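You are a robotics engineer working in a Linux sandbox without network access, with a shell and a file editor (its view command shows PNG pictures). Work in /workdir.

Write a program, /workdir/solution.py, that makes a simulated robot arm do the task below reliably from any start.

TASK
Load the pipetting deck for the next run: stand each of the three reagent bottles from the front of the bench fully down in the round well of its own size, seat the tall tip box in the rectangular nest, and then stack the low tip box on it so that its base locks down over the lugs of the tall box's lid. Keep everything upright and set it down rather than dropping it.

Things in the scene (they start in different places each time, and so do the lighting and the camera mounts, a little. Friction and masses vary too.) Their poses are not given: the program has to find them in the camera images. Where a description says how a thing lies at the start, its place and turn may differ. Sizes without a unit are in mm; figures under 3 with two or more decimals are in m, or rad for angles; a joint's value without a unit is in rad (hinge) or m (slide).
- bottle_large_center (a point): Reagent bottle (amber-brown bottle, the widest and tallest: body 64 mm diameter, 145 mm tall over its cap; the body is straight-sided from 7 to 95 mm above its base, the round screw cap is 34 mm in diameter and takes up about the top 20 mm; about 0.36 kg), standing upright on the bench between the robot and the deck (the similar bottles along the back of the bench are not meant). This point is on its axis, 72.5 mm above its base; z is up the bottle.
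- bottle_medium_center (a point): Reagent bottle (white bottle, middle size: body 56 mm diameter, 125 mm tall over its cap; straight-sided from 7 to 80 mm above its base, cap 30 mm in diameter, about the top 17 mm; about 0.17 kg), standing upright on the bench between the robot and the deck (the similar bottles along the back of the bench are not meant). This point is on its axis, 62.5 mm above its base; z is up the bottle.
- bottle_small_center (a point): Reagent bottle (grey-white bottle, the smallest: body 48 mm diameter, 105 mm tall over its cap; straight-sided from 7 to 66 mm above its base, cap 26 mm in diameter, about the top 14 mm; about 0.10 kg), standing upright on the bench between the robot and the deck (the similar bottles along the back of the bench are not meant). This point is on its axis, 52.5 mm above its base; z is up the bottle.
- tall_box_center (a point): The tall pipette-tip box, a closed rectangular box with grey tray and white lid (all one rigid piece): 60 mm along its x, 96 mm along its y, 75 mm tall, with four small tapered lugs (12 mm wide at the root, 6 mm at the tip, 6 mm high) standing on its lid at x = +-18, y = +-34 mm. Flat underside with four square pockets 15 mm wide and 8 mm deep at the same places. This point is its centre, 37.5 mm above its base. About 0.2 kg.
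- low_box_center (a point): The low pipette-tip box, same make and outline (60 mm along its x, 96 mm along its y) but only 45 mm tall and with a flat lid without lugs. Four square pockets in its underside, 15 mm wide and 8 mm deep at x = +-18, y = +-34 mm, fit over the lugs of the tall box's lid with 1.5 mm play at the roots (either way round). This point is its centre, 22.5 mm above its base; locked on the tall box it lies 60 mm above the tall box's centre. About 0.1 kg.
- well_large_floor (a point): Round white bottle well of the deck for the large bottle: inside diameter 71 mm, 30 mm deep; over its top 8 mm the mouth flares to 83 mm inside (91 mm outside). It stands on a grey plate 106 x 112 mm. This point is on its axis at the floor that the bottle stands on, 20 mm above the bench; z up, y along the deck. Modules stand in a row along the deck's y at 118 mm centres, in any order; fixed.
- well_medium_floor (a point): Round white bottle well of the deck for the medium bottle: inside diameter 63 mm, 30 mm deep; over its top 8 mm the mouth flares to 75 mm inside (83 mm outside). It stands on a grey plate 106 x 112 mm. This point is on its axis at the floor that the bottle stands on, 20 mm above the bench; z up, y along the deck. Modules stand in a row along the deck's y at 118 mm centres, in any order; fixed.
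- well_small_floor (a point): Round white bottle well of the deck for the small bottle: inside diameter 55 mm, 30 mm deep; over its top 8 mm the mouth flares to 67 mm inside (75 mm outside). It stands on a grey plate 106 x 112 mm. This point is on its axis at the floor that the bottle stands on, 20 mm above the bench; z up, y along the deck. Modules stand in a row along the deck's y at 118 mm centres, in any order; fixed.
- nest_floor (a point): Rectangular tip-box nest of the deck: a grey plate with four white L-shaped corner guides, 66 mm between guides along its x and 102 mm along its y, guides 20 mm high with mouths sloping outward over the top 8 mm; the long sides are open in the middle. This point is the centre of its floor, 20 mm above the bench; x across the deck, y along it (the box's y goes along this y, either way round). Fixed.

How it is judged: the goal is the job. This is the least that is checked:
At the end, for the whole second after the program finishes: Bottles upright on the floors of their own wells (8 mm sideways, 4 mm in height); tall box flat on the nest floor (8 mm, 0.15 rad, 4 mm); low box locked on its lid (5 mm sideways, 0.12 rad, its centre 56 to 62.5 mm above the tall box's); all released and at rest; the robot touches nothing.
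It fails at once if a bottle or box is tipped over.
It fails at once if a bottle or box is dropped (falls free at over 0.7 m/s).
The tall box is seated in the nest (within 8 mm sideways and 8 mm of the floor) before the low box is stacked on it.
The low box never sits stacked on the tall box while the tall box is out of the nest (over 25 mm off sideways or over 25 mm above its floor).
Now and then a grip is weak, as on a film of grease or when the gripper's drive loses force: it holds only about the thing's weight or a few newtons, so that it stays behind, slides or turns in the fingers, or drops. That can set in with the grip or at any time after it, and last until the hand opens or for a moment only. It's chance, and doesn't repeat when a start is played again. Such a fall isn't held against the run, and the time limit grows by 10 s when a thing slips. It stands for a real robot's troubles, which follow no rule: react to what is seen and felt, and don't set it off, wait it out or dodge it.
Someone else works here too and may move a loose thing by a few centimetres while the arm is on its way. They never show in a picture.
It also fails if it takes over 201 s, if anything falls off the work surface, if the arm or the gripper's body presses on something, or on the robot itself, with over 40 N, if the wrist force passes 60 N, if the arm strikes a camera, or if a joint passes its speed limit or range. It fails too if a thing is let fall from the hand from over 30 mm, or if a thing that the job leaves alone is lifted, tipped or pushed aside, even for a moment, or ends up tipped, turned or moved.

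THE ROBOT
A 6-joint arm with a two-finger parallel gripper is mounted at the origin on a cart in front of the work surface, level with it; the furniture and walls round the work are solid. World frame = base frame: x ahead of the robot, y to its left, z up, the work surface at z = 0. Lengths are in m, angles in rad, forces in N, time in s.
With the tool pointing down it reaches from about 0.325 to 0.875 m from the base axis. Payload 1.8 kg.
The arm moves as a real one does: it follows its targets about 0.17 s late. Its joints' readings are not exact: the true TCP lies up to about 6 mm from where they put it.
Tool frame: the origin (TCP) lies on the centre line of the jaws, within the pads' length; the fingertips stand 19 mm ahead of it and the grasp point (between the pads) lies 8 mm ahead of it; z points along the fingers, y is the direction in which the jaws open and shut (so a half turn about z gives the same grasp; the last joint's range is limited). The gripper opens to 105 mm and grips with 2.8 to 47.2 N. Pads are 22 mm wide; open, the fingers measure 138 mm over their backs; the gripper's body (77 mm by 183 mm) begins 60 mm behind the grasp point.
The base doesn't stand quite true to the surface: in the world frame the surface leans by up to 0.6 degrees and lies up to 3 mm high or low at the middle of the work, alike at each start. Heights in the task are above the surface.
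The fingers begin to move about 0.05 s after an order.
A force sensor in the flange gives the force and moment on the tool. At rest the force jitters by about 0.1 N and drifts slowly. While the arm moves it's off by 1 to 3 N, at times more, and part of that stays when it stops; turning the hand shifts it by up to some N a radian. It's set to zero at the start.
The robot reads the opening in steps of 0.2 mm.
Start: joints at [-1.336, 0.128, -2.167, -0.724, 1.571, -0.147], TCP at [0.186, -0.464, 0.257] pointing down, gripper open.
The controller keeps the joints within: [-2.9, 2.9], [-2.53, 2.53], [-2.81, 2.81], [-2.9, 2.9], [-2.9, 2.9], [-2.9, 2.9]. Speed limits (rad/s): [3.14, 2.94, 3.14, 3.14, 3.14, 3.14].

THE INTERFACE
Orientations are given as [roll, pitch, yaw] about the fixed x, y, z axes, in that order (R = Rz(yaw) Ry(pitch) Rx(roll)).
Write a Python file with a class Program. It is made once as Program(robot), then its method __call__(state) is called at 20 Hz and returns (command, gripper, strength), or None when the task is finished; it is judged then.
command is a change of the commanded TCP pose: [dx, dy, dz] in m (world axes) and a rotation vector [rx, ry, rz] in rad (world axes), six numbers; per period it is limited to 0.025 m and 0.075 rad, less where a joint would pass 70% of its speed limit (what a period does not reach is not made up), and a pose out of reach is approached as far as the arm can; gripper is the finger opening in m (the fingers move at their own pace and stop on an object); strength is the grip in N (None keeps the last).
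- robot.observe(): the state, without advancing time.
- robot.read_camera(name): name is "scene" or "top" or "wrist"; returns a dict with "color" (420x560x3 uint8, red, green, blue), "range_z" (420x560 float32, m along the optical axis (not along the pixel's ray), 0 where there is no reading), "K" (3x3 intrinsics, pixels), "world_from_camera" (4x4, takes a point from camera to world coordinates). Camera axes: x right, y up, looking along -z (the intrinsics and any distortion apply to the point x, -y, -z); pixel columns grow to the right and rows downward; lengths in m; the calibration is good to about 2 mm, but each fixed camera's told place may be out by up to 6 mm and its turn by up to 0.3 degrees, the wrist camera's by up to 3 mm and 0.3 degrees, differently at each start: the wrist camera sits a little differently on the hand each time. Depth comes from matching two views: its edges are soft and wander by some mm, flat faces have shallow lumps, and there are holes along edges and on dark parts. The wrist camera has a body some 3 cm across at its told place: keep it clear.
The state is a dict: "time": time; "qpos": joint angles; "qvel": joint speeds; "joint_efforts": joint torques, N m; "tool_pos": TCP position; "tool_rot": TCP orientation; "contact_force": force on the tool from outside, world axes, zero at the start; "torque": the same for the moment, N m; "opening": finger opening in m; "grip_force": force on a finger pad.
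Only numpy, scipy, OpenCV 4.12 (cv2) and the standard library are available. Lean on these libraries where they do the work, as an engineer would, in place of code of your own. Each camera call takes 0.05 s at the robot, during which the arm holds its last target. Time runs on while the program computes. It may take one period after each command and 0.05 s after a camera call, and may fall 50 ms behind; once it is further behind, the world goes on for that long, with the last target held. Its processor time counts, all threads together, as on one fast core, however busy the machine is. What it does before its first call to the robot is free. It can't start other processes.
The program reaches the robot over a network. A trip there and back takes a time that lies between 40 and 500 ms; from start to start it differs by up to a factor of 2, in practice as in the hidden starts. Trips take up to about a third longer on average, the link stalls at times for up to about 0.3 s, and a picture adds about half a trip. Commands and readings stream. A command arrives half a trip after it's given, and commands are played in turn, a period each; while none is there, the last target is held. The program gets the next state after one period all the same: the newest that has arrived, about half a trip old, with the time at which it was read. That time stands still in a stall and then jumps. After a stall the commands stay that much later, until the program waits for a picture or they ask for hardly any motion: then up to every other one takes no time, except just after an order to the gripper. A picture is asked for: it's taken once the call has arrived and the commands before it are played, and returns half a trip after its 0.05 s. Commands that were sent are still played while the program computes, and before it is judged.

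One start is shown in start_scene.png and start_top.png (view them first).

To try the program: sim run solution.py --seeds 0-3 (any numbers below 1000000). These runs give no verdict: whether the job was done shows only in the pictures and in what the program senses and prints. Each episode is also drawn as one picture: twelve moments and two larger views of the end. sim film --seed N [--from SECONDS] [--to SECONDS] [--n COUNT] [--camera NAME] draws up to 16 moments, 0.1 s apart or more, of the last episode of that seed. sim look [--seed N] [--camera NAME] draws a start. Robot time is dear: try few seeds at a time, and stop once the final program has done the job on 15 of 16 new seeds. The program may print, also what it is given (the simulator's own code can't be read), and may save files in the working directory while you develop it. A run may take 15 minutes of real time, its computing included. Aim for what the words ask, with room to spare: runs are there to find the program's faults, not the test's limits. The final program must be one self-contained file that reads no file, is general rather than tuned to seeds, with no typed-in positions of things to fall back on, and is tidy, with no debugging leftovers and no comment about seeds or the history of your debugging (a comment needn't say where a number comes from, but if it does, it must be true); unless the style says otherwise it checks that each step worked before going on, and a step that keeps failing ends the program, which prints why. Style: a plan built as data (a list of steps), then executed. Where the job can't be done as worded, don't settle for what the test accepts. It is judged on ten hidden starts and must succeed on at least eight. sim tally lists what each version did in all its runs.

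```bash
cd /workdir; ls -la; sim --help; nproc; python3 -c "import sys;print(sys.version)"; pip list 2>/dev/null
```

View /workdir/start_scene.png

View /workdir/start_top.png

```text
total 668
drwxr-xr-x  3 agent agent   4096 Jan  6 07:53 .
drwxr-xr-x 23 root  root    4096 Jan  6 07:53 ..
drwxr-xr-x  2 agent agent   4096 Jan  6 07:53 pics
-rw-r--r--  1 agent agent 392722 Jan  1  1970 start_scene.png
-rw-r--r--  1 agent agent 276378 Jan  1  1970 start_top.png
usage: sim [-h] {run,look,film,tally} ...

positional arguments:
  {run,look,film,tally}

options:
  -h, --help            show this help message and exit
4
3.13.15 (main, Aug  5 2026, 12:25:43) [GCC 15.3.0]
```

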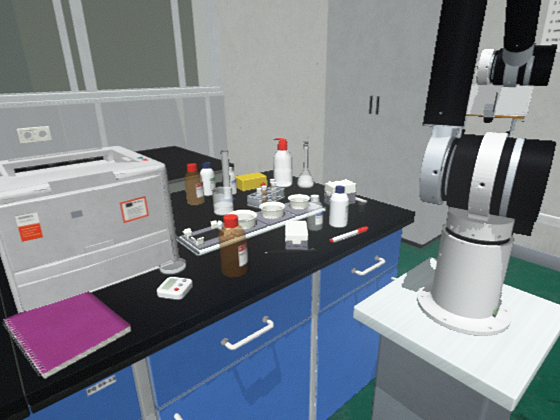

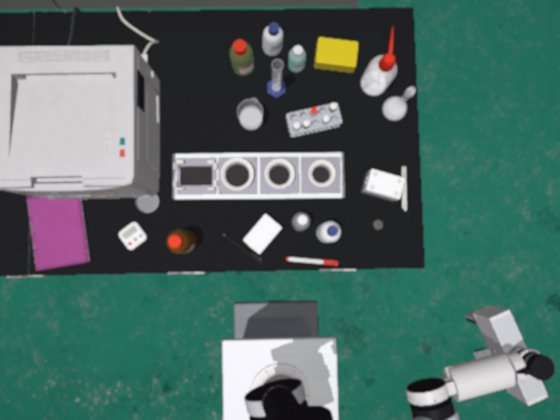

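```bash
cd /workdir; for c in run look film tally; do sim $c --help; done; ls pics; python3 -c "import numpy,scipy,cv2;print(numpy.__version__,scipy.__version__,cv2.__version__)"; python3 -c "import matplotlib"; sim tally
```

```bash
cd /workdir; for s in 1 2 3 4 5 6; do sim look --seed $s --camera top; done; sim look --seed 1 --camera wrist;  ls pics
```

```text
usage: sim run [-h] [--seeds SEEDS] [--film] program

positional arguments:
  program

options:
  -h, --help     show this help message and exit
  --seeds SEEDS
  --film
usage: sim look [-h] [--seed SEED] [--camera CAMERA]

options:
  -h, --help       show this help message and exit
  --seed SEED
  --camera CAMERA
usage: sim film [-h] [--seed SEED] [--from START] [--to STOP] [--n N]
                [--camera CAMERA]

options:
  -h, --help       show this help message and exit
  --seed SEED
  --from START
  --to STOP
  --n N
  --camera CAMERA
usage: sim tally [-h] [program]

positional arguments:
  program

options:
  -h, --help  show this help message and exit
2.3.5 1.16.1 4.12.0
no runs yet
Traceback (most recent call last):
  File "<string>", line 1, in <module>
    import matplotlib
ModuleNotFoundError: No module named 'matplotlib'
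```

```text
picture: /workdir/pics/look_1.png
picture: /workdir/pics/look_2.png
picture: /workdir/pics/look_3.png
picture: /workdir/pics/look_4.png
picture: /workdir/pics/look_5.png
picture: /workdir/pics/look_6.png
picture: /workdir/pics/look_7.png
look_1.png
look_2.png
look_3.png
look_4.png
look_5.png
look_6.png
look_7.png
```

```bash
cd /workdir; python3 -c "
import cv2,numpy as np
I=[cv2.imread(f'pics/look_{i}.png') for i in range(1,8)]
print([i.shape for i in I])
cv2.imwrite('m.png',np.vstack([np.hstack(I[0:3]),np.hstack(I[3:6])]))"
```

View /workdir/m.png

View /workdir/pics/look_7.png

```text
[(420, 560, 3), (420, 560, 3), (420, 560, 3), (420, 560, 3), (420, 560, 3), (420, 560, 3), (420, 560, 3)]
```

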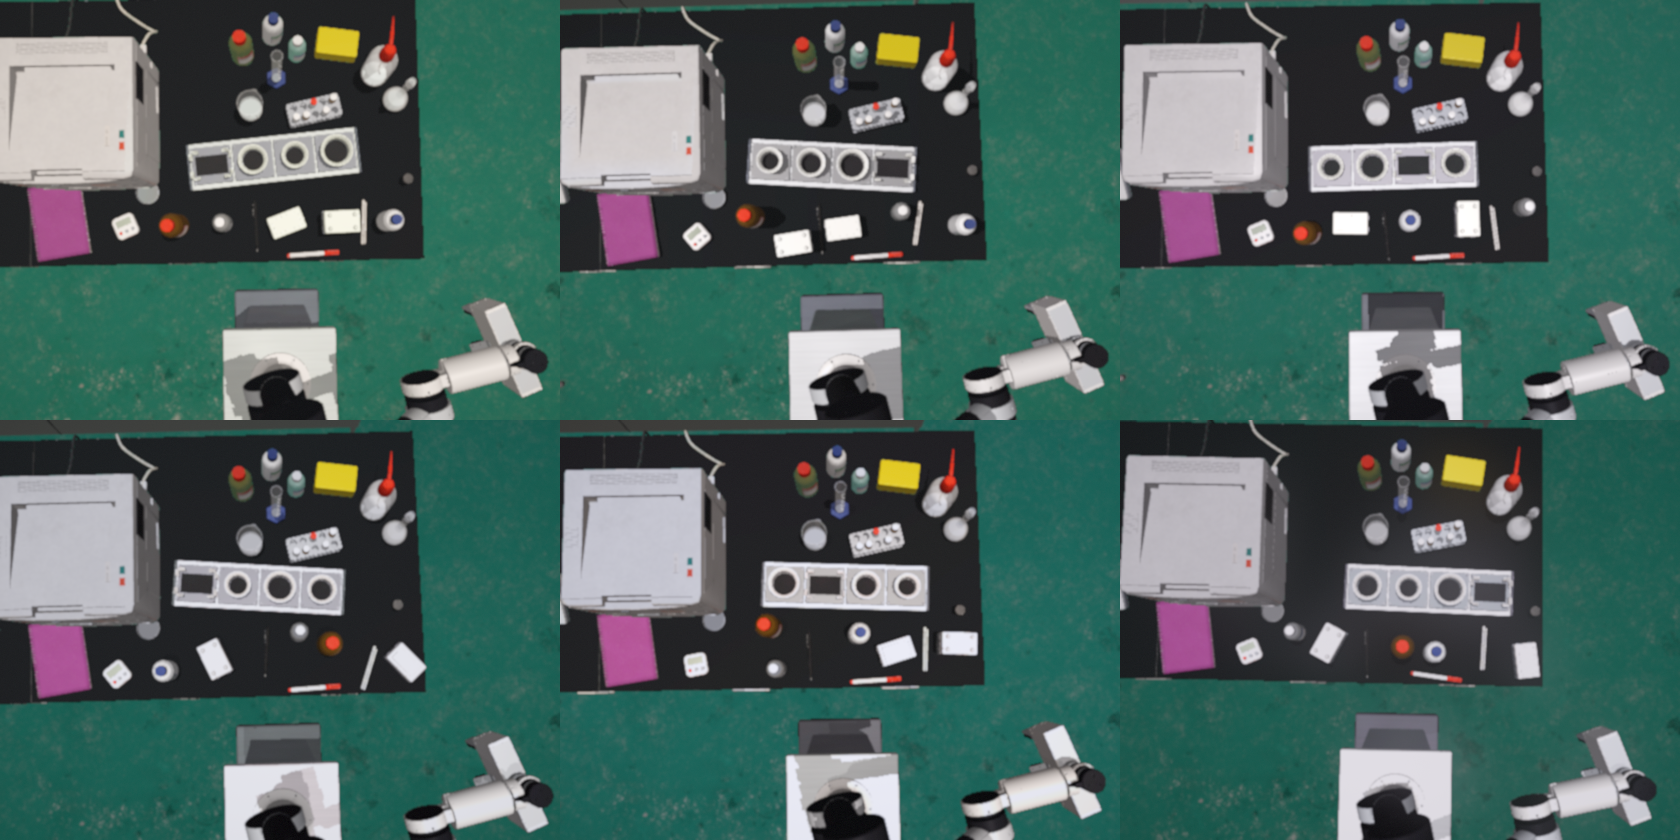

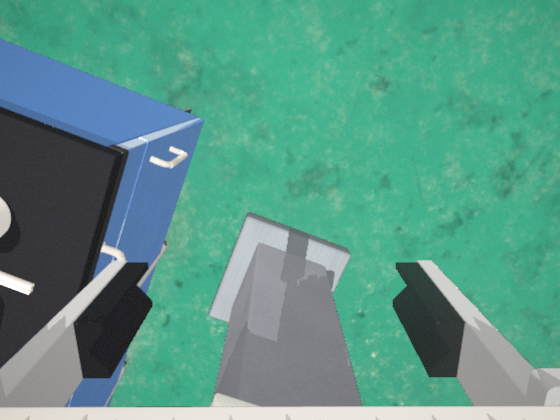

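```bash
cd /workdir; mkdir -p d; cat > probe0.py <<'E'
import numpy as np, pickle, time
class Program:
    def __init__(s, robot):
        s.r=robot; s.n=0
    def __call__(s, st):
        s.n+=1
        if s.n==1:
            print(st)
            out={'st':st}
            for c in ['top','scene','wrist']:
                out[c]=s.r.read_camera(c); print(c,s.r.observe()['time'],out[c].keys(),out[c]['K'],out[c]['world_from_camera'])
            pickle.dump(out,open('/workdir/d/p0_%d.pkl'%int(time.time()*1000),'wb'))
        print(st['time'],st['opening'])
        if s.n>5: return None
        return np.zeros(6),0.105,None
E
sim run probe0.py --seeds 0; ls d
```

```text
seed 0: ran (2.21 s)
  peaks (forces smoothed over 0.04 s; joint_speed as a share of its limit): {'wrist_N': 0.01, 'joint_speed': 0.0}
  printed:
    {'time': 0.0, 'qpos': array([-1.33571234,  0.12878866, -2.16787159, -0.72373596,  1.57080262,
           -0.14673829]), 'qvel': array([ 0.00168622, -0.00119579, -0.0038694 , -0.0022131 , -0.00311451,
            0.00016272]), 'joint_efforts': array([-2.39946839e-02, -1.63683309e+01,  1.93723006e+01, -3.34487578e+00,
           -1.45558932e-02,  1.96090715e-02]), 'tool_pos': array([ 0.18617902, -0.46348416,  0.25659976]), 'tool_rot': array([-3.14127529e+00,  2.10418281e-03, -1.18897373e+00]), 'contact_force': array([0., 0., 0.]), 'torque': array([-6.93017145e-05, -9.75097264e-04,  5.89846476e-04]), 'grip_force': 0.0, 'opening': 0.105324}
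    top 0.15 dict_keys(['color', 'range_z', 'K', 'world_from_camera']) [[485.60714099   0.         275.22111554]
     [  0.         485.60714099 203.97835966]
     [  0.           0.           1.        ]] [[ 0.0026838   0.99742132 -0.07171829  0.43559081]
     [-0.99999076  0.00243597 -0.00354271  0.02383106]
     [-0.00335887  0.07172713  0.99741864  1.39637174]
     [ 0.          0.          0.          1.        ]]
    scene 0.35 dict_keys(['color', 'range_z', 'K', 'world_from_camera']) [[358.79740775   0.         280.90478465]
     [  0.         358.79740775 207.66965144]
     [  0.           0.           1.        ]] [[-0.70299273  0.21856334 -0.67678009 -0.20446317]
     [-0.71056223 -0.25604671  0.65539408  0.67483241]
     [-0.03004219  0.94163164  0.33530183  0.42734764]
     [ 0.          0.          0.          1.        ]]
    wrist 0.55 dict_keys(['color', 'range_z', 'K', 'world_from_camera']) [[393.51339214   0.         280.09424746]
     [  0.         393.51339214 206.87794375]
     [  0.           0.           1.        ]] [[-9.27457404e-01  3.57653267e-01  1.09118760e-01  2.14775591e-01]
     [-3.73928792e-01 -8.86973897e-01 -2.71025026e-01 -5.38111304e-01]
     [-1.47494344e-04 -2.92166814e-01  9.56367362e-01  3.92423005e-01]
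     [ 0.00000000e+00  0.00000000e+00  0.00000000e+00  1.00000000e+00]]
    0.0 0.105324
    0.6 0.105324
    0.65 0.105324
    0.7 0.105324
    0.75 0.10512300000000001
    0.8 0.10512300000000001
seed 0 drawn, picture: /workdir/pics/film_1_0.png
1 run
p0_1799222305733.pkl
```

```bash
cd /workdir; cat > u.py <<'E'
import numpy as np, cv2, pickle, glob
from scipy.spatial.transform import Rotation as Rot
def cloud(im):
    z=im['range_z'].astype(float);K=im['K'];T=im['world_from_camera']
    v,u=np.indices(z.shape)
    P=np.stack([(u-K[0,2])/K[0,0]*z,-(v-K[1,2])/K[1,1]*z,-z],-1)
    W=P@T[:3,:3].T+T[:3,3]; W[z<=0]=np.nan
    return W
def hcol(h,lo=-.02,hi=.16):
    c=cv2.applyColorMap(np.nan_to_num(np.clip((h-lo)/(hi-lo),0,1)*255).astype(np.uint8),cv2.COLORMAP_TURBO); c[np.isnan(h)]=0; return c
E
python3 -c "
from u import *
o=pickle.load(open(glob.glob('d/p0*')[0],'rb'))
W=cloud(o['top'])
a=np.vstack([o['top']['color'][:300,100:460,::-1],hcol(W[...,2])[:300,100:460]])
cv2.imwrite('m.png',cv2.resize(np.hstack(np.split(a,2)),None,fx=2.6,fy=2.6,interpolation=cv2.INTER_NEAREST))
st=o['st'];T=np.eye(4);T[:3,:3]=Rot.from_euler('xyz',st['tool_rot']).as_matrix();T[:3,3]=st['tool_pos']
np.set_printoptions(precision=4,suppress=True)
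print(np.linalg.inv(T)@o['wrist']['world_from_camera'])
for p in [(265,30),(265,420),(12,410),(175,195),(175,320),(240,180),(200,100),(100,150)]: print(p,W[p])
W=cloud(o['wrist']); 
cv2.imwrite('m2.png',np.hstack([hcol(o['wrist']['range_z'],0,.5),hcol(cloud(o['scene'])[...,2])]))
"
```

View /workdir/m.png

View /workdir/m2.png

```text
[[ 0.0014  0.957   0.2902  0.0796]
 [ 1.     -0.0013 -0.0006  0.0012]
 [-0.0002  0.2902 -0.957  -0.136 ]
 [ 0.      0.      0.      1.    ]]
(265, 30) [0.3593 0.7292 0.0018]
(265, 420) [ 0.3626 -0.3836  0.0047]
(12, 410) [nan nan nan]
(175, 195) [0.6185 0.26   0.0082]
(175, 320) [ 0.616  -0.0976  0.0335]
(240, 180) [0.4317 0.3008 0.0048]
(200, 100) [0.546  0.5338 0.003 ]
(100, 150) [0.7714 0.3329 0.2385]
```

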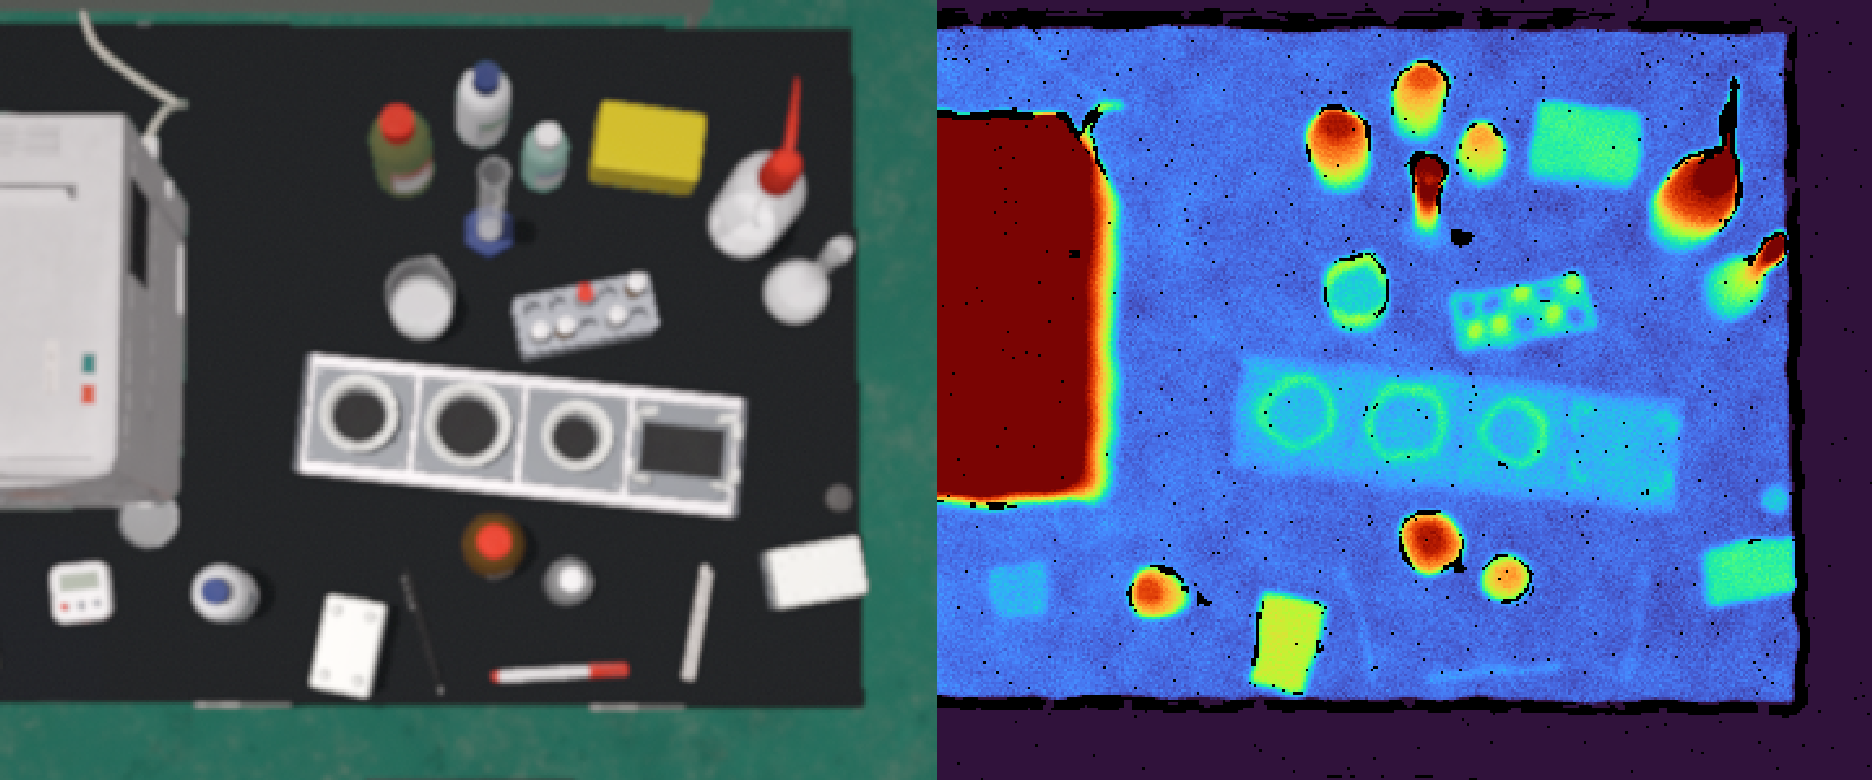

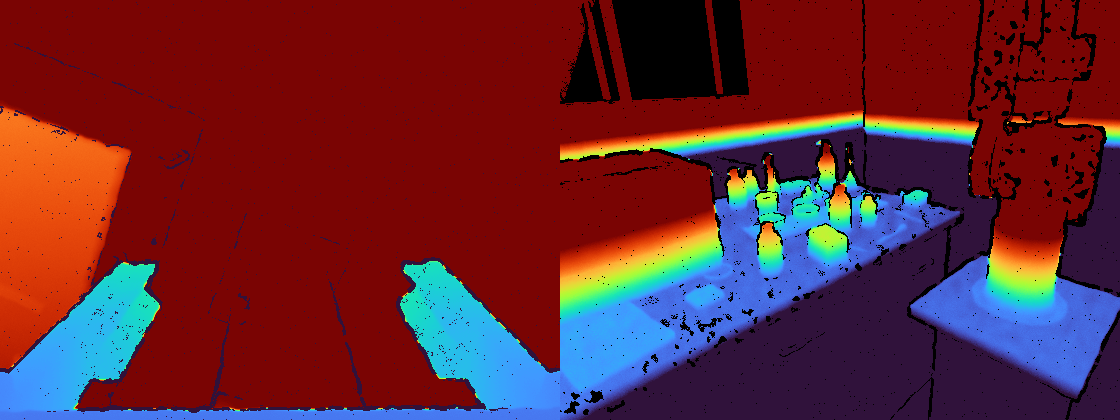

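```bash
cd /workdir; cat > probe1.py <<'E'
import numpy as np, pickle, time, sys, cv2
from scipy.spatial.transform import Rotation as Rot
sys.path.insert(0,'/workdir')
def cloud(im):
    z=im['range_z'].astype(float);K=im['K'];T=im['world_from_camera']
    v,u=np.indices(z.shape)
    P=np.stack([(u-K[0,2])/K[0,0]*z,-(v-K[1,2])/K[1,1]*z,-z],-1)
    W=P@T[:3,:3].T+T[:3,3]; W[z<=0]=np.nan
    return W
class Program:
    def __init__(s, robot):
        s.r=robot; s.g=s.run(); s.log=[]; s.ims=[]; s.op=.105; s.f=20
    def __call__(s, st):
        s.st=st
        try: c=next(s.g)
        except StopIteration:
            pickle.dump((s.log,s.ims),open('/workdir/d/p1.pkl','wb')); return None
        s.log.append((st,s.p.copy(),s.yaw))
        return c,s.op,s.f
    def move(s,p,yaw,v=.25):
        p=np.array(p,float);p0=s.p.copy();y0=s.yaw
        T=max(np.linalg.norm(p-p0)/v*1.6,abs(yaw-y0)*1.6/1.0,.6); n=int(T*20)
        for i in range(1,n+1):
            a=.5-.5*np.cos(np.pi*i/n); q=p0+a*(p-p0); y=y0+a*(yaw-y0)
            c=np.r_[q-s.p,0,0,y-s.yaw]; s.p=q;s.yaw=y; yield c
        for i in range(14): yield np.zeros(6)
    def snap(s,n,c='wrist'):
        t=s.st['time']; im=s.r.read_camera(c); s.ims.append((n,im,s.r.observe())); print(n,t,s.r.observe()['time'],np.round((s.st['tool_pos']-s.p)*1000,1),s.st['tool_rot'].round(4),s.st['contact_force'].round(2))
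    def run(s):
        s.p=s.st['tool_pos'].copy(); s.yaw=s.st['tool_rot'][2]
        s.snap('top','top'); W=cloud(s.ims[0][1])
        def at(x,y): return W[int(y/2.6),int(x/2.6)+100]
        yield from s.move([.45,-.3,.26],-1)
        for n,px,yaw in [('nest',(682,452),-1.67),('ws',(577,436),-1.67),('wl',(467,425),-1.67),('wm',(358,414),-1.67)]:
            p=at(*px)
            yield from s.move([p[0],p[1],.19],yaw); s.snap(n)
            yield from s.move([p[0],p[1],.13],yaw); s.snap(n+'_lo')
        yield from s.move([p[0],p[1],.2],0); s.snap('wm0')
        for n,px,yaw in [('med',(216,591),0),('tall',(349,645),-.15),('large',(493,540),0),('small',(570,580),0),('low',(815,572),-1.42)]:
            p=at(*px); print(p)
            yield from s.move([p[0],p[1],.21],yaw); s.snap(n)
            yield from s.move([p[0],p[1],p[2]+.04],yaw); s.snap(n+'_lo')
            yield from s.move([p[0],p[1],.21],yaw)
        s.op=.03
        yield from s.move([p[0],p[1],.22],yaw); s.snap('closed')
E
sim run probe1.py --seeds 0
python3 -c "
from u import *
log,ims=pickle.load(open('d/p1.pkl','rb'))
def sheet(idx,f):
  r=[np.vstack([ims[i][1]['color'][...,::-1],hcol(cloud(ims[i][1])[...,2],*rg)]) for i,rg in idx]
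  cv2.imwrite(f,np.hstack(r))
sheet([(2,(-.01,.06)),(4,(-.01,.06)),(5,(-.01,.06))],'m.png')
sheet([(11,(-.01,.16)),(15,(-.01,.16)),(17,(-.01,.16))],'m2.png')
sheet([(13,(-.01,.09)),(19,(-.01,.09)),(20,(-.01,.09))],'m3.png')
"
```

View /workdir/m.png

View /workdir/m2.png

View /workdir/m3.png

```text
seed 0: ran (48.15 s, 0.17 s of it while the program computed)
  peaks (forces smoothed over 0.04 s; joint_speed as a share of its limit): {'wrist_N': 1.48, 'joint_speed': 0.35}
  printed:
    top 0.0 0.15 [0. 0. 0.] [-3.1413e+00  2.1000e-03 -1.1890e+00] [0. 0. 0.]
    nest 4.875 5.0917 [-0.2 -0.6  0.8] [ 3.1406e+00  4.0000e-04 -1.6704e+00] [ 3.07 -1.58 -0.21]
    nest_lo 6.3917 6.6 [0.5 0.1 1.1] [-3.1411e+00 -2.0000e-04 -1.6690e+00] [ 3.46 -1.74  0.12]
    ws 8.1 8.3083 [-0.3 -0.8  0. ] [ 3.1402e+00  3.0000e-04 -1.6706e+00] [ 3.68 -0.95  0.09]
    ws_lo 9.6083 9.825 [ 0.6 -0.   2. ] [-3.1398e+00 -3.0000e-04 -1.6691e+00] [ 3.7  -1.72  0.53]
    wl 11.375 11.5833 [-0.1 -0.9  0.2] [ 3.1405  0.     -1.6707] [ 3.02 -1.97 -0.7 ]
    wl_lo 12.8833 13.1 [0.5 0.1 2. ] [-3.1397  0.     -1.6691] [ 3.5  -1.22  0.48]
    wm 14.65 14.8583 [ 0.1 -0.9  0.2] [ 3.1406e+00 -2.0000e-04 -1.6707e+00] [ 3.11 -1.75 -0.17]
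    wm_lo 16.1583 16.3667 [0.4 0.2 2.2] [-3.1396e+00  4.0000e-04 -1.6691e+00] [ 3.32 -0.95  0.05]
    wm0 19.7167 19.9417 [-0.2  0.2  0.4] [3.1415e+00 5.0000e-04 9.0000e-04] [-8.1  -3.14  0.3 ]
    [0.46581721 0.26810746 0.13265093]
    med 22.1417 22.35 [ 0.2 -0.7  0.5] [ 3.1413e+00  7.0000e-04 -3.0000e-04] [-7.52 -3.16  0.3 ]
    med_lo 23.65 23.85 [ 0.2 -0.5  1. ] [-3.1415e+00 -3.0000e-04 -0.0000e+00] [-8.22 -3.52  0.06]
    [0.41072261 0.13971656 0.07780213]
    tall 26.7083 26.9167 [ 0.1 -0.3  0.6] [ 3.1413e+00  1.0000e-03 -1.4970e-01] [-7.26 -2.42 -0.32]
    tall_lo 28.2167 28.4167 [ 1.3 -0.3  3.9] [-3.1395 -0.0065 -0.1501] [-7.69 -2.06  0.17]
    [ 0.51750513 -0.00720054  0.14999854]
    large 31.575 31.8 [ 0.1 -0.2  1.4] [ 3.1414e+00 -1.0000e-03  5.0000e-04] [-8.43 -3.47  0.11]
    large_lo 33.1 33.3083 [ 0.2 -0.5  0.8] [-3.1416e+00  1.0000e-04  1.0000e-04] [-8.14 -3.38  0.91]
    [ 0.47795112 -0.08783799  0.1077648 ]
    small 35.9083 36.125 [ 0.2 -0.2  0.9] [-3.1415e+00  2.0000e-04  6.0000e-04] [-8.04 -3.55 -0.1 ]
    small_lo 37.4167 37.6333 [ 0.3 -1.   1.7] [ 3.1411e+00 -1.5000e-03 -8.0000e-04] [-7.95 -3.22  0.33]
    [ 0.48885418 -0.35339686  0.04938566]
    low 41.8833 42.0917 [ 0.2 -0.4  1. ] [-3.1414e+00 -2.0000e-04 -1.4199e+00] [1.28 0.18 0.01]
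    low_lo 43.5417 43.75 [ 0.4 -0.8  1.4] [-3.1411e+00 -6.0000e-04 -1.4200e+00] [ 1.79 -0.26  0.03]
    closed 46.5 46.7083 [ 0.1 -0.5  0.9] [ 3.1416  0.     -1.42  ] [ 1.12 -0.59 -0.41]
seed 0 drawn, picture: /workdir/pics/film_2_0.png
1 run
```

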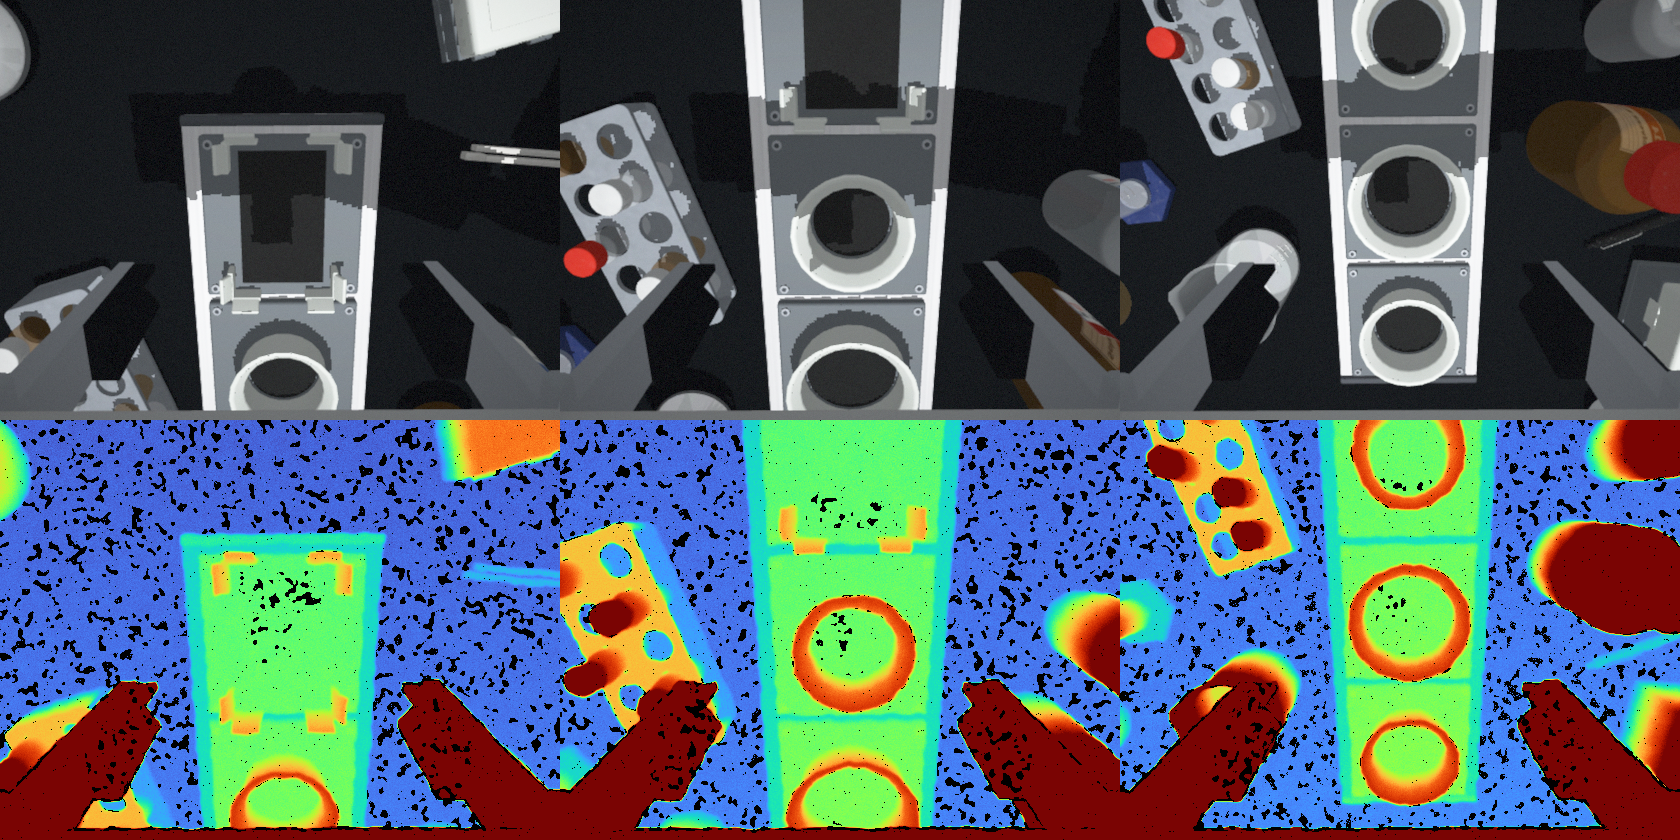

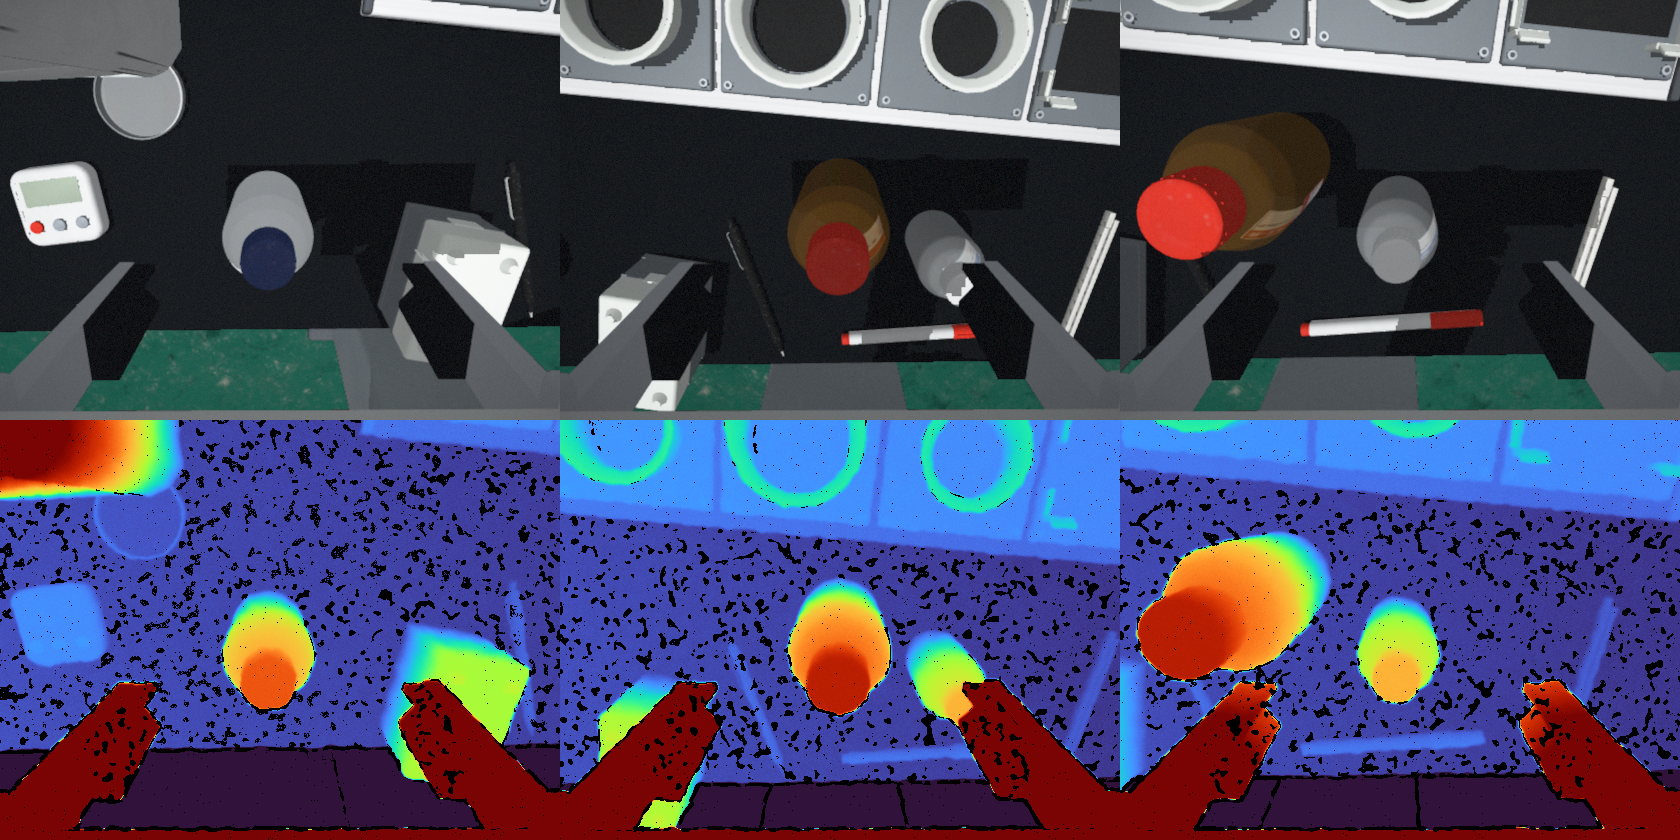

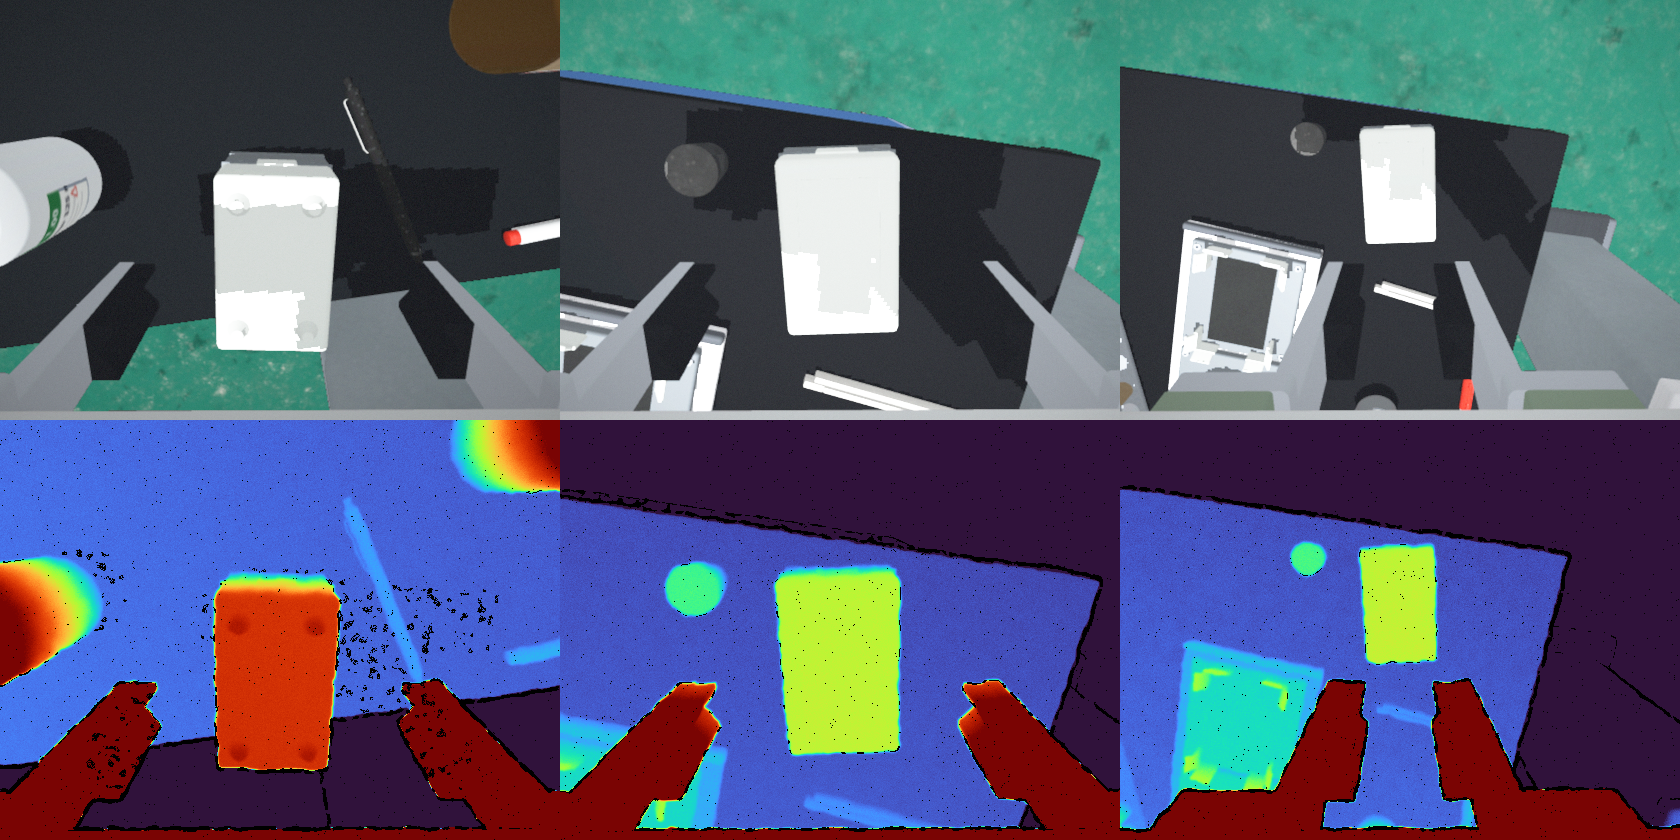

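```bash
cd /workdir; cat > a1.py <<'E'
from u import *
np.set_printoptions(precision=2,suppress=True,linewidth=150)
log,ims=pickle.load(open('d/p1.pkl','rb'))
for st,p,y in log:
    if 26.8<st['time']<29.6: print(round(st['time'],2),(st['tool_pos']-p)*1000,round(p[2]*1000,1),st['contact_force'],st['qvel'][1:3])
from scipy.optimize import least_squares
for n,im,st in ims:
    W=cloud(im); P=W[np.isfinite(W[...,2])]; 
    B=P[(abs(P[:,2])<.012)&(P[:,0]>.3)]
    c=np.r_[st['tool_pos'][:2],0] if n!='top' else np.array([.55,0,0])
    A=np.c_[B[:,:2]-c[:2],np.ones(len(B))]
    k=np.ones(len(B),bool)
    for i in range(5):
        w=np.linalg.lstsq(A[k],B[k,2],rcond=None)[0]; r=B[:,2]-A@w; k=abs(r)<2.5*r[k].std()
    s=f'{n:9s} {c[:2]} plane {w*1000} sd {r[k].std()*1000:.2f}'
    h=P[:,2]-np.c_[P[:,:2]-c[:2],np.ones(len(P))]@w
    d=np.hypot(*(P[:,:2]-c[:2]).T)
    if n[0]=='w':
        Q=P[(d<.06)&(h>.046)&(h<.055)]
        f=least_squares(lambda x:np.hypot(*(Q[:,:2]-x[:2]).T)-x[2],[*c[:2],.04]).x
        s+=f' ring {f*1000} floor {np.median(h[(d<.015)&(h<.03)])*1000:.1f}'
    for k_,H in dict(med=.125,large=.145,small=.105,tall=.075,low=.045,closed=.045).items():
        if n.startswith(k_):
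            m=(d<(.03 if H>.1 else .07))&(abs(h-H)<.004); Q=P[m]
            (cx,cy),(a,b),an=cv2.minAreaRect((Q[:,:2]*1000).astype(np.float32))
            s+=f' top {np.array([cx,cy,a,b,an])} mean {Q[:,:2].mean(0)*1000} h {np.median(h[m])*1000:.1f}'
    print(s)
# profiles
img=np.zeros((800,1800,3),np.uint8)
for j,(i,H) in enumerate([(11,.125),(15,.145),(17,.105),(4,.05)]):
    n,im,st=ims[i];W=cloud(im); P=W[np.isfinite(W[...,2])]
    d=np.hypot(*(P[:,:2]-st['tool_pos'][:2]).T); Q=P[(d<(.03 if H>.1 else .06))&(abs(P[:,2]-H)<.006)]
    c=np.array(cv2.minEnclosingCircle((Q[:,:2]*1000).astype(np.float32))[0])/1000
    d=np.hypot(*(P[:,:2]-c).T); k=d<.055
    u=(d[k]*5000+j*300).astype(int); v=(780-P[k,2]*5000).astype(int).clip(0,799); img[v,u]=255
n,im,st=ims[13];W=cloud(im); P=W[np.isfinite(W[...,2])]-np.r_[st['tool_pos'][:2],0]; P=P@Rot.from_euler('z',-.15).as_matrix(); P=P[(abs(P[:,1])<.024)&(abs(P[:,0])<.059)]
img[(780-P[:,2]*5000).astype(int).clip(0,799),(P[:,0]*5000+1500).astype(int)]=255
cv2.imwrite('m.png',img)
E
python3 a1.py
```

View /workdir/m.png

```text
26.92 [ 0.09 -0.46  6.7 ] 203.8 [-7.37 -2.44 -0.07] [-0.  0.]
26.92 [ 0.09 -0.46 14.02] 196.5 [-7.37 -2.44 -0.07] [-0.  0.]
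26.92 [ 0.09 -0.46 23.57] 187.0 [-7.37 -2.44 -0.07] [-0.  0.]
26.92 [ 0.09 -0.46 34.69] 175.8 [-7.37 -2.44 -0.07] [-0.  0.]
27.17 [ 0.06 -0.51 46.65] 163.9 [-7.51 -2.49 -0.26] [-0.01 -0.  ]
27.22 [ 0.09 -0.52 58.77] 152.0 [-7.52 -2.37 -0.2 ] [-0.01  0.  ]
27.27 [ 0.16 -0.5  70.11] 140.9 [-7.48 -2.16 -0.04] [ 0.   -0.01]
27.32 [ 0.54 -0.44 80.13] 131.3 [-7.2  -2.03 -0.57] [ 0.   -0.04]
27.37 [ 1.11 -0.34 87.86] 124.0 [-7.29 -2.5   0.24] [ 0.08 -0.09]
27.42 [ 1.87 -0.22 90.96] 119.4 [-7.57 -2.29  1.46] [ 0.25 -0.14]
27.47 [ 2.47 -0.13 88.04] 117.8 [-7.7  -1.88  1.71] [ 0.44 -0.2 ]
27.52 [ 2.91 -0.06 80.61] 117.8 [-6.62 -1.55  1.51] [ 0.62 -0.24]
27.57 [ 3.15 -0.02 70.88] 117.8 [-7.27 -2.14  0.73] [ 0.76 -0.25]
27.62 [ 3.2  -0.02 59.62] 117.8 [-7.19 -1.95  0.9 ] [ 0.86 -0.25]
27.67 [ 3.   -0.06 47.63] 117.8 [-7.83 -2.2  -0.23] [ 0.89 -0.22]
27.72 [ 2.58 -0.12 35.82] 117.8 [-7.39 -1.82 -0.68] [ 0.86 -0.19]
27.77 [ 1.92 -0.22 24.94] 117.8 [-7.23 -1.79  0.14] [ 0.77 -0.14]
27.82 [ 1.1  -0.36 15.75] 117.8 [-6.8  -1.92 -0.53] [ 0.6 -0.1]
27.87 [ 0.29 -0.5   8.9 ] 117.8 [-7.59 -3.08 -0.66] [ 0.41 -0.07]
27.92 [-0.16 -0.57  4.83] 117.8 [-7.08 -2.86 -0.72] [ 0.22 -0.03]
27.97 [-0.08 -0.54  3.2 ] 117.8 [-7.75 -2.82 -0.63] [ 0.09 -0.02]
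28.02 [ 0.41 -0.47  3.16] 117.8 [-7.4  -2.17 -0.16] [ 0.02 -0.01]
28.07 [ 0.93 -0.38  3.68] 117.8 [-7.14 -2.63  0.21] [ 0. -0.]
28.12 [ 1.24 -0.33  4.04] 117.8 [-7.63 -2.3   0.28] [-0. -0.]
28.17 [ 1.34 -0.31  4.16] 117.8 [-7.12 -2.08  0.5 ] [ 0.01 -0.  ]
28.22 [ 1.27 -0.33  2.31] 119.4 [-7.69 -2.06  0.17] [ 0.02 -0.  ]
28.42 [ 0.44 -0.46 -4.45] 124.0 [-7.67 -2.11  0.61] [0.02 0.  ]
28.42 [  0.44  -0.46 -11.77] 131.3 [-7.67 -2.11  0.61] [0.02 0.  ]
28.42 [  0.44  -0.46 -21.32] 140.9 [-7.67 -2.11  0.61] [0.02 0.  ]
28.42 [  0.44  -0.46 -32.44] 152.0 [-7.67 -2.11  0.61] [0.02 0.  ]
28.68 [  0.2   -0.53 -45.04] 163.9 [-6.97 -2.35  0.31] [ 0. -0.]
28.73 [  0.18  -0.49 -57.01] 175.8 [-7.18 -2.29  0.31] [ 0. -0.]
28.77 [  0.19  -0.51 -68.13] 187.0 [-7.17 -2.01 -0.04] [-0. -0.]
28.82 [  0.18  -0.5  -77.69] 196.5 [-7.47 -2.21  0.09] [-0. -0.]
28.88 [  0.18  -0.5  -84.99] 203.8 [-7.14 -2.34 -0.52] [-0.01 -0.  ]
28.93 [ -0.81  -0.67 -89.55] 208.4 [-6.65 -2.45 -0.15] [-0.16 -0.01]
28.97 [ -2.85  -0.98 -90.41] 210.0 [-6.42 -1.83 -0.4 ] [-0.34 -0.  ]
29.02 [ -5.76  -1.46 -86.22] 210.0 [-7.49 -1.31 -0.91] [-0.59  0.05]
29.07 [ -6.55  -1.57 -78.92] 210.0 [-6.91 -2.83 -1.02] [-0.75  0.14]
29.12 [ -5.99  -1.5  -68.79] 210.0 [-6.21 -2.25 -0.36] [-0.86  0.2 ]
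29.18 [ -5.    -1.31 -57.05] 210.0 [-6.74 -3.16 -0.45] [-0.89  0.24]
29.23 [ -4.05  -1.18 -44.85] 210.0 [-7.71 -3.84 -0.21] [-0.86  0.26]
29.27 [ -3.29  -1.05 -33.1 ] 210.0 [-7.56 -2.48  0.48] [-0.77  0.25]
29.32 [ -2.72  -0.96 -22.63] 210.0 [-6.71 -3.    1.54] [-0.63  0.22]
29.38 [ -2.34  -0.9  -14.14] 210.0 [-7.93 -2.67  0.78] [-0.46  0.17]
29.43 [-2.18 -0.86 -8.23] 210.0 [-7.38 -2.36  1.35] [-0.29  0.12]
29.48 [-2.26 -0.89 -4.97] 210.0 [-7.05 -2.17  0.34] [-0.15  0.07]
29.52 [-2.46 -0.91 -3.78] 210.0 [-7.63 -1.89 -0.24] [-0.06  0.06]
29.57 [-2.4  -0.91 -3.49] 210.0 [-7.77 -2.33 -0.24] [-0.01  0.05]
top       [0.55 0.  ] plane [-0.22  4.95  3.24] sd 3.33
nest      [ 0.62 -0.22] plane [ 1.19  9.85 -0.57] sd 0.71
nest_lo   [ 0.62 -0.22] plane [ 1.18  9.75 -0.73] sd 0.66
ws        [ 0.64 -0.1 ] plane [0.65 9.   0.1 ] sd 0.72 ring [632.18 -96.71  32.9 ] floor 20.8
ws_lo     [ 0.64 -0.1 ] plane [ 0.69  9.   -0.05] sd 0.67 ring [631.82 -96.86  32.88] floor 20.7
wl        [0.65 0.02] plane [-0.03  7.94  0.69] sd 0.71 ring [643.11  20.53  40.78] floor 20.8
wl_lo     [0.65 0.02] plane [-0.    7.98  0.53] sd 0.66 ring [642.85  20.36  40.91] floor 20.6
wm        [0.66 0.14] plane [-0.28  7.1   1.11] sd 0.70 ring [654.23 137.74  36.86] floor 20.8
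wm_lo     [0.66 0.14] plane [-0.26  7.09  0.94] sd 0.64 ring [653.9  137.68  36.95] floor 20.6
wm0       [0.66 0.14] plane [-5.82 10.41  1.14] sd 0.72 ring [653.69 136.2   36.87] floor 20.7
med       [0.47 0.27] plane [-5.55  8.85  2.55] sd 0.73 top [460.43 272.49  27.24  27.71  88.1 ] mean [461.33 272.42] h 124.9
med_lo    [0.47 0.27] plane [-5.66  8.84  2.45] sd 0.70 top [459.75 272.41  28.4   28.31  39.72] mean [461.25 272.44] h 125.0
tall      [0.41 0.14] plane [-4.97 10.25  2.53] sd 0.73 top [405.32 142.29  58.3   95.18  79.66] mean [408.76 141.82] h 75.3
tall_lo   [0.41 0.14] plane [-4.97 10.14  2.34] sd 0.66 top [401.09 144.18 111.7  110.16  30.12] mean [409.68 141.03] h 75.3
large     [ 0.52 -0.01] plane [-5.2  11.75  1.36] sd 0.72 top [511.37  -7.73  31.68  30.66  27.28] mean [512.65  -7.77] h 144.7
large_lo  [ 0.52 -0.01] plane [-5.24 11.64  1.33] sd 0.70 top [511.41  -7.91  31.1   32.1   71.81] mean [512.86  -7.8 ] h 144.6
small     [ 0.48 -0.09] plane [-4.53 12.57  1.15] sd 0.72 top [476.26 -87.85  23.89  22.65  74.82] mean [477.04 -88.08] h 104.7
small_lo  [ 0.48 -0.09] plane [-4.61 12.66  1.01] sd 0.67 top [475.2  -87.97  23.34  25.34  71.33] mean [476.79 -88.17] h 104.7
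low       [ 0.49 -0.35] plane [ 2.29 11.99 -0.97] sd 0.71 top [ 488.71 -355.     59.47   96.09   10.23] mean [ 489.13 -358.03] h 45.6
low_lo    [ 0.49 -0.35] plane [ 2.3  11.91 -1.27] sd 0.61 top [ 490.53 -354.06  135.83   97.09   10.57] mean [ 488.65 -359.48] h 45.6
closed    [ 0.49 -0.35] plane [ 2.18 11.89 -0.93] sd 0.73 top [ 488.65 -354.92   58.49   95.68   11.05] mean [ 489.12 -357.77] h 45.6
```

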